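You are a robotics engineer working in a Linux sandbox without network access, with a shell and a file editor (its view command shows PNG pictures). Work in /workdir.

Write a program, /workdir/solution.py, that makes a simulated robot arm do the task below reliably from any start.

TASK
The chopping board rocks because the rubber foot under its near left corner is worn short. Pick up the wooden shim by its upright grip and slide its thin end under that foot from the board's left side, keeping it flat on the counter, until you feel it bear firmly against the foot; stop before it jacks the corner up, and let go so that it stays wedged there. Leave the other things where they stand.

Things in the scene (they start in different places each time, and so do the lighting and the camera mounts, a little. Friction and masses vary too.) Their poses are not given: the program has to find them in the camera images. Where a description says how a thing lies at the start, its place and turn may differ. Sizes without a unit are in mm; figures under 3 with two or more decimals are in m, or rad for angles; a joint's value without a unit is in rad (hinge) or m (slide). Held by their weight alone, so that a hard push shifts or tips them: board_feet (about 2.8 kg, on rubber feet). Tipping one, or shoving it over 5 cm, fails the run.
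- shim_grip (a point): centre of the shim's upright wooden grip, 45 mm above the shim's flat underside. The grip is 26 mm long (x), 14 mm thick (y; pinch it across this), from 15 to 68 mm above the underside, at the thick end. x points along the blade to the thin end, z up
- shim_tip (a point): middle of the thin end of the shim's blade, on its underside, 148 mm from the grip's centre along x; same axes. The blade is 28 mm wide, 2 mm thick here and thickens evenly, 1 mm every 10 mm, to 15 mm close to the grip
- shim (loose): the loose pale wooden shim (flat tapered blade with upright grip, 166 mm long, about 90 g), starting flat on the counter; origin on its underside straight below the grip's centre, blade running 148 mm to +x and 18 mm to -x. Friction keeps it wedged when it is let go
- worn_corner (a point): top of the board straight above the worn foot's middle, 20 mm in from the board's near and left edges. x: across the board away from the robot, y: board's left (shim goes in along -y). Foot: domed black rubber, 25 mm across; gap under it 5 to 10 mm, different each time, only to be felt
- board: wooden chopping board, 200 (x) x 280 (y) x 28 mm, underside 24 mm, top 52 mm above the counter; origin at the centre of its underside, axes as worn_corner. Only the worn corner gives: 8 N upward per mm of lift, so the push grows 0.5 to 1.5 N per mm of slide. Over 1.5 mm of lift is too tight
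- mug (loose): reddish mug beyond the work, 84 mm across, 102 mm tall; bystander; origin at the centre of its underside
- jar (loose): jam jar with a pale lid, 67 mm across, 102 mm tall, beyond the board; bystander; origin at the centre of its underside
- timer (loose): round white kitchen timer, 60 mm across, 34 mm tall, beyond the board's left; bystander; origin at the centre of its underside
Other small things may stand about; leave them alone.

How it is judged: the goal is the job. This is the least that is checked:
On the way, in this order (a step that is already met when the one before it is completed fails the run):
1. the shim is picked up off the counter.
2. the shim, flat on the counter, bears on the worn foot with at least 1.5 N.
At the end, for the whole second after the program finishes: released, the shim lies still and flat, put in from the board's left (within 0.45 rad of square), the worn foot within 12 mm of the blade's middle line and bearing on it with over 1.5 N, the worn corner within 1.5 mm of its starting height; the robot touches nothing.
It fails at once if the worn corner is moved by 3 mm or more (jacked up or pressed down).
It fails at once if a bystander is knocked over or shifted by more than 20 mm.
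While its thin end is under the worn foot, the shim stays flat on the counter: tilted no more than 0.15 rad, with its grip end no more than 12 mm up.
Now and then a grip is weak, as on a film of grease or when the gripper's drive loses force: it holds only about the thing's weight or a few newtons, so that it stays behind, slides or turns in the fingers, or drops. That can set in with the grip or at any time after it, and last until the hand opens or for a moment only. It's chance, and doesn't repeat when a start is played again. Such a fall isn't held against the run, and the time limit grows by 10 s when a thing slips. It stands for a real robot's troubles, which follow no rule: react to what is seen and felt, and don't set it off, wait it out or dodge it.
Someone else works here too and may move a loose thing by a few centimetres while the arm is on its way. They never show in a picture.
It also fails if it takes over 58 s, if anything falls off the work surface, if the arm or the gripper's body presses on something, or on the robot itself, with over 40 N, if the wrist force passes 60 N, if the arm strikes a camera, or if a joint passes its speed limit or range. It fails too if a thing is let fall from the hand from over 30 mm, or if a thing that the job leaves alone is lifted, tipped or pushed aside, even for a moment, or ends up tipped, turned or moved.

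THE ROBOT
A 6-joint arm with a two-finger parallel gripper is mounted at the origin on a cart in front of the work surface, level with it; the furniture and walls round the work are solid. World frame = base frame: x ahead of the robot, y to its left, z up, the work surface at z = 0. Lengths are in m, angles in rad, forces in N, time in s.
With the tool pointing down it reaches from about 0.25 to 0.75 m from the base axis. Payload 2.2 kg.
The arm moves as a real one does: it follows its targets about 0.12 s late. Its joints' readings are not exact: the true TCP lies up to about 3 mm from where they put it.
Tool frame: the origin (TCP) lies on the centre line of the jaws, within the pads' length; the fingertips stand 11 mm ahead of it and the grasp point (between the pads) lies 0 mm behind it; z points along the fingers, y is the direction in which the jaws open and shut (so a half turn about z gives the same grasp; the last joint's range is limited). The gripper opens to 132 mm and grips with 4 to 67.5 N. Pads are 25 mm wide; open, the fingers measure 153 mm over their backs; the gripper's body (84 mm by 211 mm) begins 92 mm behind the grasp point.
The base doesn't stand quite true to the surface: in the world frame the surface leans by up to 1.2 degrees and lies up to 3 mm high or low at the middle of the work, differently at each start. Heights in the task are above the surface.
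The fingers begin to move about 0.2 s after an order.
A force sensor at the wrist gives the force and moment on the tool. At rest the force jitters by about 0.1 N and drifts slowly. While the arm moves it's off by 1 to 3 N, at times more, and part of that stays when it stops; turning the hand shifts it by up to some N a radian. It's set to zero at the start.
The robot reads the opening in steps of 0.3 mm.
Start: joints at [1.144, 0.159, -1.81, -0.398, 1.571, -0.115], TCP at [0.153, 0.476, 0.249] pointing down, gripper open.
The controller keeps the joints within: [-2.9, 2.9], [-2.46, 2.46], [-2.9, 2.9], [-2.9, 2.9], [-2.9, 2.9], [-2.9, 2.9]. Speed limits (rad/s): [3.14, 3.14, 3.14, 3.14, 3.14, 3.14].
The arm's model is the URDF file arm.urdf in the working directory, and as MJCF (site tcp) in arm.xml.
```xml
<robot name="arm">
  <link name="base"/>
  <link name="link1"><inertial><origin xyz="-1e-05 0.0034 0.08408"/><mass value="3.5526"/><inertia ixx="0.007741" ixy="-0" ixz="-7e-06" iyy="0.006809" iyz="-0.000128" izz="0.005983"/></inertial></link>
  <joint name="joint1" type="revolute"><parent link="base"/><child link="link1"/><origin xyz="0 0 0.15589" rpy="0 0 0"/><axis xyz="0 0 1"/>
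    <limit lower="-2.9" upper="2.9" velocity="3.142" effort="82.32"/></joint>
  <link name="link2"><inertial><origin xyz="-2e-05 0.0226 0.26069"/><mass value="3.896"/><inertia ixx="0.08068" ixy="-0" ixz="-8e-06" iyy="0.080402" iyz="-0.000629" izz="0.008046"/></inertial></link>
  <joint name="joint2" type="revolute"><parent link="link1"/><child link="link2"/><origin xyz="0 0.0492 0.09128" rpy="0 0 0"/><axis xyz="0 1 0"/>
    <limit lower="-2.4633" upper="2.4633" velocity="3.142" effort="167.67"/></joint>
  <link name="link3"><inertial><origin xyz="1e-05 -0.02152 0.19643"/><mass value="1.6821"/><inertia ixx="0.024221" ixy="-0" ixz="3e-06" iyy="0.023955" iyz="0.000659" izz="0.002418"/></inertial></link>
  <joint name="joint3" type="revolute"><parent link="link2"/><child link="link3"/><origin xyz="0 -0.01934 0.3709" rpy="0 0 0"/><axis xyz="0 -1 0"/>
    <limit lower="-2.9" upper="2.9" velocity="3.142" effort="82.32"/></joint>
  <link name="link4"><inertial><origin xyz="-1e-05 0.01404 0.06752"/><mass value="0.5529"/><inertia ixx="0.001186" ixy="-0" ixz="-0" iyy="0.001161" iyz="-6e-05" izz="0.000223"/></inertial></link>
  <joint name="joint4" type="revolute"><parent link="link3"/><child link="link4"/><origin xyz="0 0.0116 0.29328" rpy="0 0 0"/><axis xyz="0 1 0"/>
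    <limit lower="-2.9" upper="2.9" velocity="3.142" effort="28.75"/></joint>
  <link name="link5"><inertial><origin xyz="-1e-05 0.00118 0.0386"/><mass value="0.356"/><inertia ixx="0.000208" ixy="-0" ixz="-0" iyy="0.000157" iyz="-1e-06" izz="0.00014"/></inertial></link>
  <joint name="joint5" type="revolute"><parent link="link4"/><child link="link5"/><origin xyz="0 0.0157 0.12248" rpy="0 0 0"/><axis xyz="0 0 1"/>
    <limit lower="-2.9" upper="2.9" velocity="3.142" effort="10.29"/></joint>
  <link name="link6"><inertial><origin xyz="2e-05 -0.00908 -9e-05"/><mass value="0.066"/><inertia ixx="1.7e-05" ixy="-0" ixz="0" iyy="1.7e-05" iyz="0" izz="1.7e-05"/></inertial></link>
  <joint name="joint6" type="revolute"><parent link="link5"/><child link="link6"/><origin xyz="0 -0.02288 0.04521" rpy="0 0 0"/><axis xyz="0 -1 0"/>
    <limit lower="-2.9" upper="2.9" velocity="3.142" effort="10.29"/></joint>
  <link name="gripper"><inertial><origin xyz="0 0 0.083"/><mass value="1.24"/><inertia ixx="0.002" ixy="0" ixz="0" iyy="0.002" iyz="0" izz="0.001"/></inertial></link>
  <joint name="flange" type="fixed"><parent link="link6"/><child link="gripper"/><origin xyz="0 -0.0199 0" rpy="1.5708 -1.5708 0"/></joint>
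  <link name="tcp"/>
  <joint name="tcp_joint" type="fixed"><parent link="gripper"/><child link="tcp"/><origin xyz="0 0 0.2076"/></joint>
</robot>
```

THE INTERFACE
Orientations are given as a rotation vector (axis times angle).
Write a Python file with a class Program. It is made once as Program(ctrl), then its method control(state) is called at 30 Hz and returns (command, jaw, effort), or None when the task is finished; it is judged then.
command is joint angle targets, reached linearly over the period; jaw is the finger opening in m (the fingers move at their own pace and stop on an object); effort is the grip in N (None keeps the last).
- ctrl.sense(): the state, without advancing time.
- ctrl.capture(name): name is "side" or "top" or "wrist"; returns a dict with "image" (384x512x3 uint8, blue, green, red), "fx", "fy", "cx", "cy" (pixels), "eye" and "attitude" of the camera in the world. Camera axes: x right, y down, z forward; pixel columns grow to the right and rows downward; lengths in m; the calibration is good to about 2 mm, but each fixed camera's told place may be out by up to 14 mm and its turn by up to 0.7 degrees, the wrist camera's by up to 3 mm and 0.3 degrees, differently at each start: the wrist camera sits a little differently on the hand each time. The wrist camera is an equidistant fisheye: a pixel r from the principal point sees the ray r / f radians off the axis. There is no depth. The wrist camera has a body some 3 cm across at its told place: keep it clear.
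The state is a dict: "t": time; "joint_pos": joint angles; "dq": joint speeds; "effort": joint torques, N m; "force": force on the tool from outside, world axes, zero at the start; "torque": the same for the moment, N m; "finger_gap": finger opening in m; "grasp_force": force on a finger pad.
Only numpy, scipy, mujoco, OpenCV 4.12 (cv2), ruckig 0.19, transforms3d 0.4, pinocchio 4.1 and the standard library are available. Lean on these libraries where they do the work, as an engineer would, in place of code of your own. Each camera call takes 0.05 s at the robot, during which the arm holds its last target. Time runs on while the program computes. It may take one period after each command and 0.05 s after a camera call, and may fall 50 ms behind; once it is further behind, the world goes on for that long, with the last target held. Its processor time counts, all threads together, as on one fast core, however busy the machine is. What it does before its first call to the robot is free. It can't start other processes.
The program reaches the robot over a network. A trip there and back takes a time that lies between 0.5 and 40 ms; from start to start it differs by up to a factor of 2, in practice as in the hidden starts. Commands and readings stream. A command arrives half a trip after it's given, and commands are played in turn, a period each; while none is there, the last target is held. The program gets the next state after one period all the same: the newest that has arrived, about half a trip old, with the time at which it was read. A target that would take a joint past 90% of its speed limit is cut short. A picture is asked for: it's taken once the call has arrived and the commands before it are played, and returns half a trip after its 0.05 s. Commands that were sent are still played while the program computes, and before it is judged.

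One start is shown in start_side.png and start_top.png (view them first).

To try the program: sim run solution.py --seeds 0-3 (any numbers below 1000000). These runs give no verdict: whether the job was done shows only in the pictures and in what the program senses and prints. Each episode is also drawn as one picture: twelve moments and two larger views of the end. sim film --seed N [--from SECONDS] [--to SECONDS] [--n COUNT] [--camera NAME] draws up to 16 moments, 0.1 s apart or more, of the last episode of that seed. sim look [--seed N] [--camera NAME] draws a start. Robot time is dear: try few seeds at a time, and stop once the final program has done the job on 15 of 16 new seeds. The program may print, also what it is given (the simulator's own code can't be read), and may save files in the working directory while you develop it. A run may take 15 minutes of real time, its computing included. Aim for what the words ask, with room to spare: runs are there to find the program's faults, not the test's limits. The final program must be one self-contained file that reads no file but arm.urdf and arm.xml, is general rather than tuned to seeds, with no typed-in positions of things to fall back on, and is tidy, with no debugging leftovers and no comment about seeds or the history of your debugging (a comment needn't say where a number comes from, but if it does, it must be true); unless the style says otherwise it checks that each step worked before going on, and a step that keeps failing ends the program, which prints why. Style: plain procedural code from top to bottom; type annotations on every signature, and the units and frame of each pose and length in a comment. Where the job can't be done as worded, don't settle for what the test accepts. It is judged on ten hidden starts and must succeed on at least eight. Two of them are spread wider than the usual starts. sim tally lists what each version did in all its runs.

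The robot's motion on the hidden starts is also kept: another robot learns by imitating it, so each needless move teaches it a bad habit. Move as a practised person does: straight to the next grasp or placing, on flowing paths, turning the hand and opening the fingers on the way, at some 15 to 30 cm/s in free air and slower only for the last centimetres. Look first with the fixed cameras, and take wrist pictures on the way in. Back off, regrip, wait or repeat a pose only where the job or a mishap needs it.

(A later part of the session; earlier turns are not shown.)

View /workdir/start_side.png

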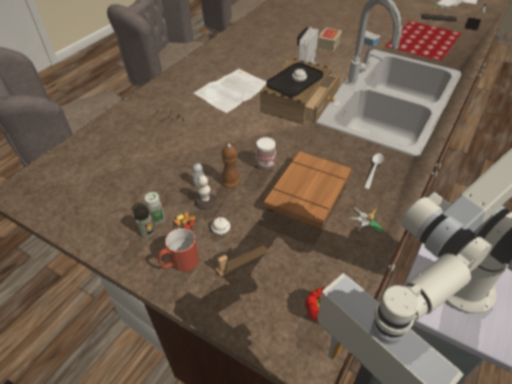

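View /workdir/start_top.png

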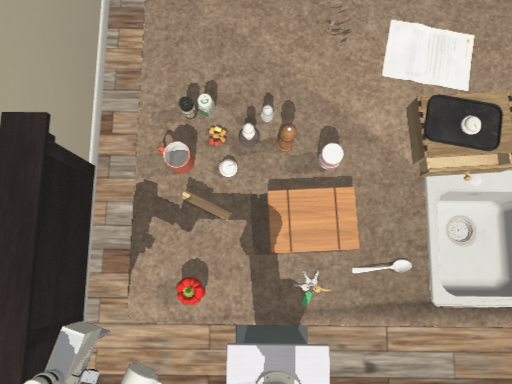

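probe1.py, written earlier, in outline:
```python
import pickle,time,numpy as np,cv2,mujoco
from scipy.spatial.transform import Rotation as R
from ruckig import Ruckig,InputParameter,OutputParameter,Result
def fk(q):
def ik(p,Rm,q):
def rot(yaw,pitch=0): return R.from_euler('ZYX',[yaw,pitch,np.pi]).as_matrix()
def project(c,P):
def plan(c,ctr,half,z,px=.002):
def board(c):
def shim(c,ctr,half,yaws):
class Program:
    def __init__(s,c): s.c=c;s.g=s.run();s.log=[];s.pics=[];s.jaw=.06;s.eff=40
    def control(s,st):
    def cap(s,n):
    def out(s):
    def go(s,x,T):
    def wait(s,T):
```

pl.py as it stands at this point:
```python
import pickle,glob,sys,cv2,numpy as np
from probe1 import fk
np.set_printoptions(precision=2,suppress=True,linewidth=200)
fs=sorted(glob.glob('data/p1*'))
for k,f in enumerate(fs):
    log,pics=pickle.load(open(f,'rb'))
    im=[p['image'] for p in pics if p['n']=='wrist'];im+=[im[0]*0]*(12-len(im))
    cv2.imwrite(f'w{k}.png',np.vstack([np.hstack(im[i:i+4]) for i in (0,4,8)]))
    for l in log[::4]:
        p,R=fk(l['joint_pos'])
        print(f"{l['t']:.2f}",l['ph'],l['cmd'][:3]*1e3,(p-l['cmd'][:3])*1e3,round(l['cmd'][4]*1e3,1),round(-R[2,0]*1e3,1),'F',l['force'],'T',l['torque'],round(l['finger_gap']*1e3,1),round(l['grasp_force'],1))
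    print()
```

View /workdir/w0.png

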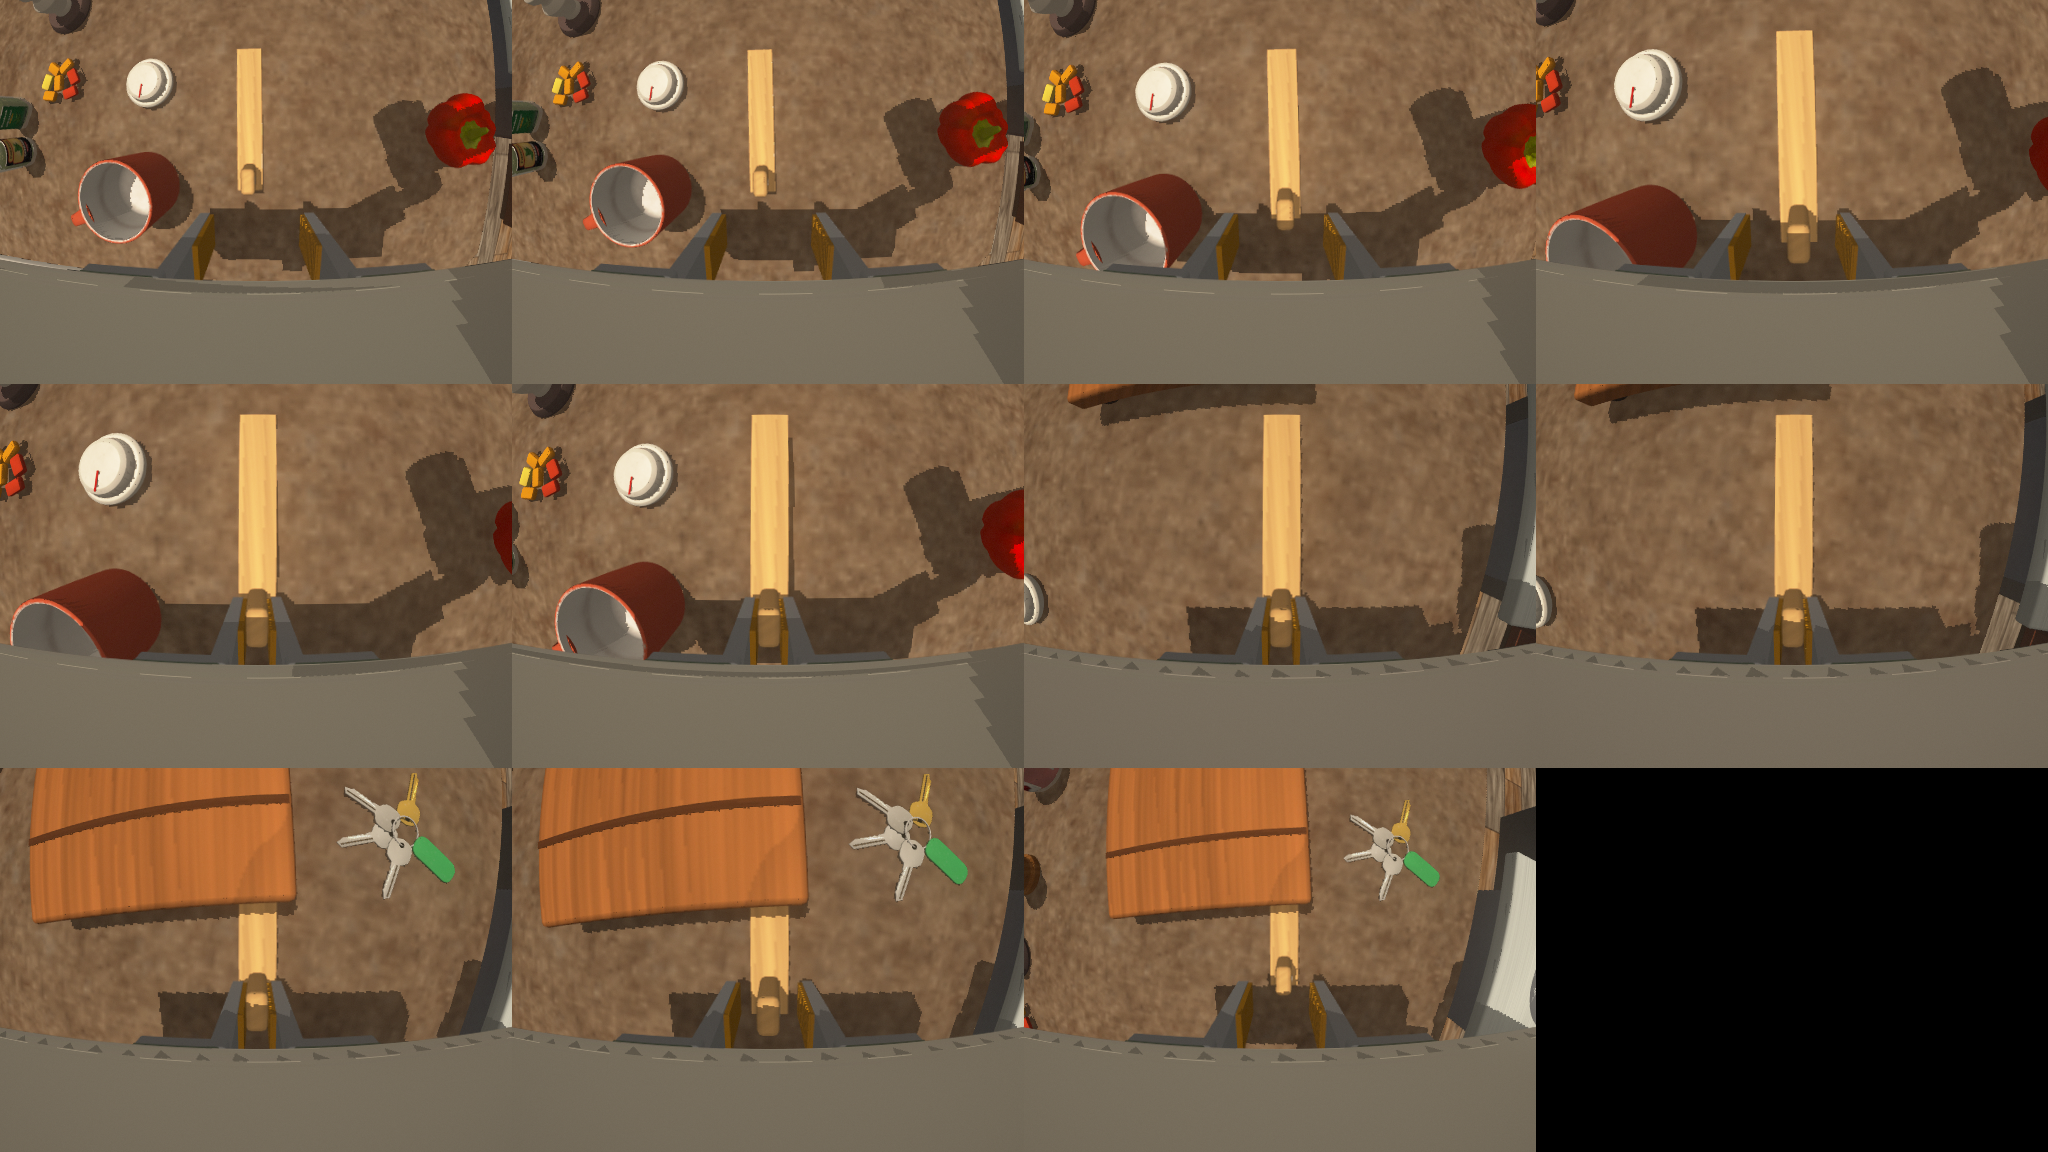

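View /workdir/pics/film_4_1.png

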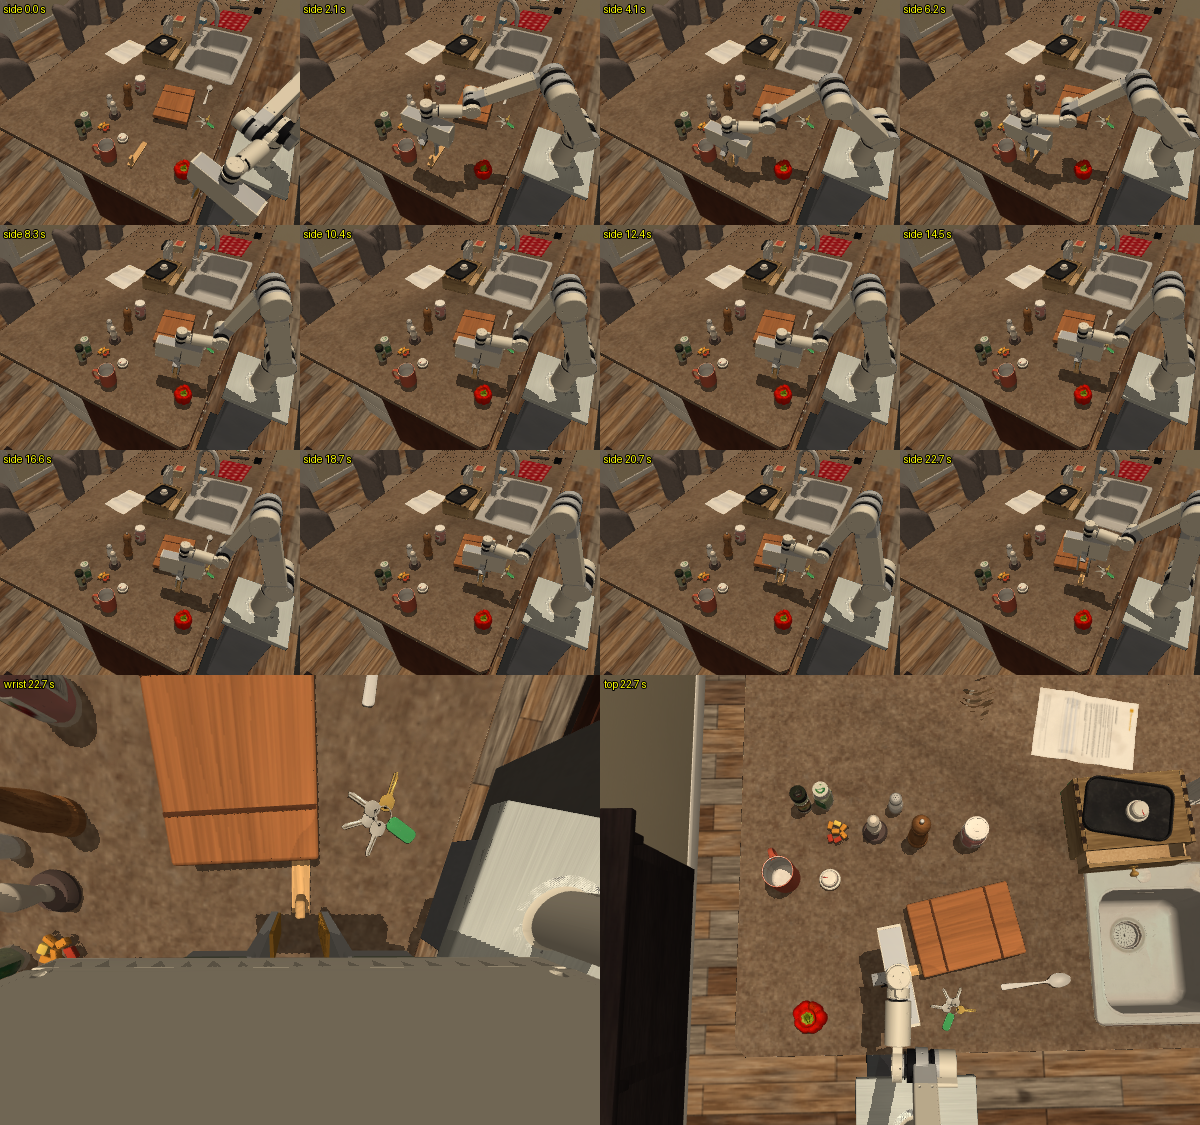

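```bash
cd /workdir; cat > plot.py <<'E'
import cv2,numpy as np
C=[(0,0,220),(0,150,0),(220,0,0),(0,160,220),(180,0,180),(120,120,0)]
def panels(t,series,fn=None,W=1900,H=210,marks=()):
    out=[]
    for name,Y,*lim in series:
        Y=np.array(Y,float).reshape(len(t),-1);im=np.full((H,W,3),255,np.uint8)
        lo,hi=lim[0] if lim else (np.nanmin(Y),np.nanmax(Y));hi+=1e-9
        X=lambda a:50+(a-t[0])/(t[-1]-t[0])*(W-60);V=lambda y:H-8-(y-lo)/(hi-lo)*(H-16)
        st=10**np.floor(np.log10((hi-lo)/2.5));st*=5 if (hi-lo)/st>16 else 2 if (hi-lo)/st>8 else 1
        for y in np.arange(np.ceil(lo/st)*st,hi,st):
            cv2.line(im,(50,int(V(y))),(W,int(V(y))),(225,)*3);cv2.putText(im,f'{y:.3g}',(2,int(V(y))+4),0,.42,(0,0,0))
        for a in range(int(t[0])+1,int(t[-1])+1):
            cv2.line(im,(int(X(a)),0),(int(X(a)),H),(225,)*3);cv2.putText(im,str(a),(int(X(a)),H-2),0,.4,(0,0,0))
        for a,s in marks: cv2.line(im,(int(X(a)),0),(int(X(a)),H),(130,)*3);cv2.putText(im,s,(int(X(a)),26),0,.4,(90,90,90))
        for j in range(Y.shape[1]): cv2.polylines(im,[np.c_[X(t),np.clip(V(Y[:,j]),-5,H+5)].astype(np.int32)],False,C[j],1,cv2.LINE_AA)
        cv2.putText(im,name,(60,13),0,.5,(0,0,0));im[-1]=0;out.append(im)
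    im=np.vstack(out)
    if fn: cv2.imwrite(fn,im)
    return im
E
cat > pl.py <<'E'
import pickle,glob,sys,cv2,numpy as np
from probe1 import fk,ik,rot
from plot import panels
for k,f in enumerate(sorted(glob.glob('data/p1*'))):
    log,pics=pickle.load(open(f,'rb'));log=[l for l in log if l['t']>3.5]
    t=np.array([l['t'] for l in log]);q=np.array([l['joint_pos'] for l in log]);qc=np.array([ik(l['cmd'][:3],rot(*l['cmd'][3:]),l['joint_pos']) for l in log])
    qd=np.array([np.interp(t-.168,t,qc[:,j]) for j in range(6)]).T
    P=np.array([fk(a)[0] for a in q]);Pd=np.array([fk(a)[0] for a in qd]);Rs=np.array([fk(a)[1] for a in q])
    F=np.einsum('ni,nij->nj',np.array([l['force'] for l in log]),Rs);T=np.einsum('ni,nij->nj',np.array([l['torque'] for l in log]),Rs)
    mk=[(b['t'],b['ph']) for a,b in zip(log,log[1:]) if a['ph']!=b['ph']]
    panels(t,[('qerr mrad 1-3',(q-qd)[:,:3]*1e3,(-8,8)),('4-6',(q-qd)[:,3:]*1e3,(-8,8)),('q2 q3 q4',(q-q[-60])[:,1:4]),('eff',np.array([l['effort'] for l in log])[:,:4]-np.mean([l['effort'][:4] for l in log],0)),('z',np.c_[P[:,2],Pd[:,2]]*1e3,(40,55)),('Ftool',F),('Ttool',T)],f'g{k}.png',marks=mk)
E
python3 pl.py
```

View /workdir/g0.png

View /workdir/g1.png

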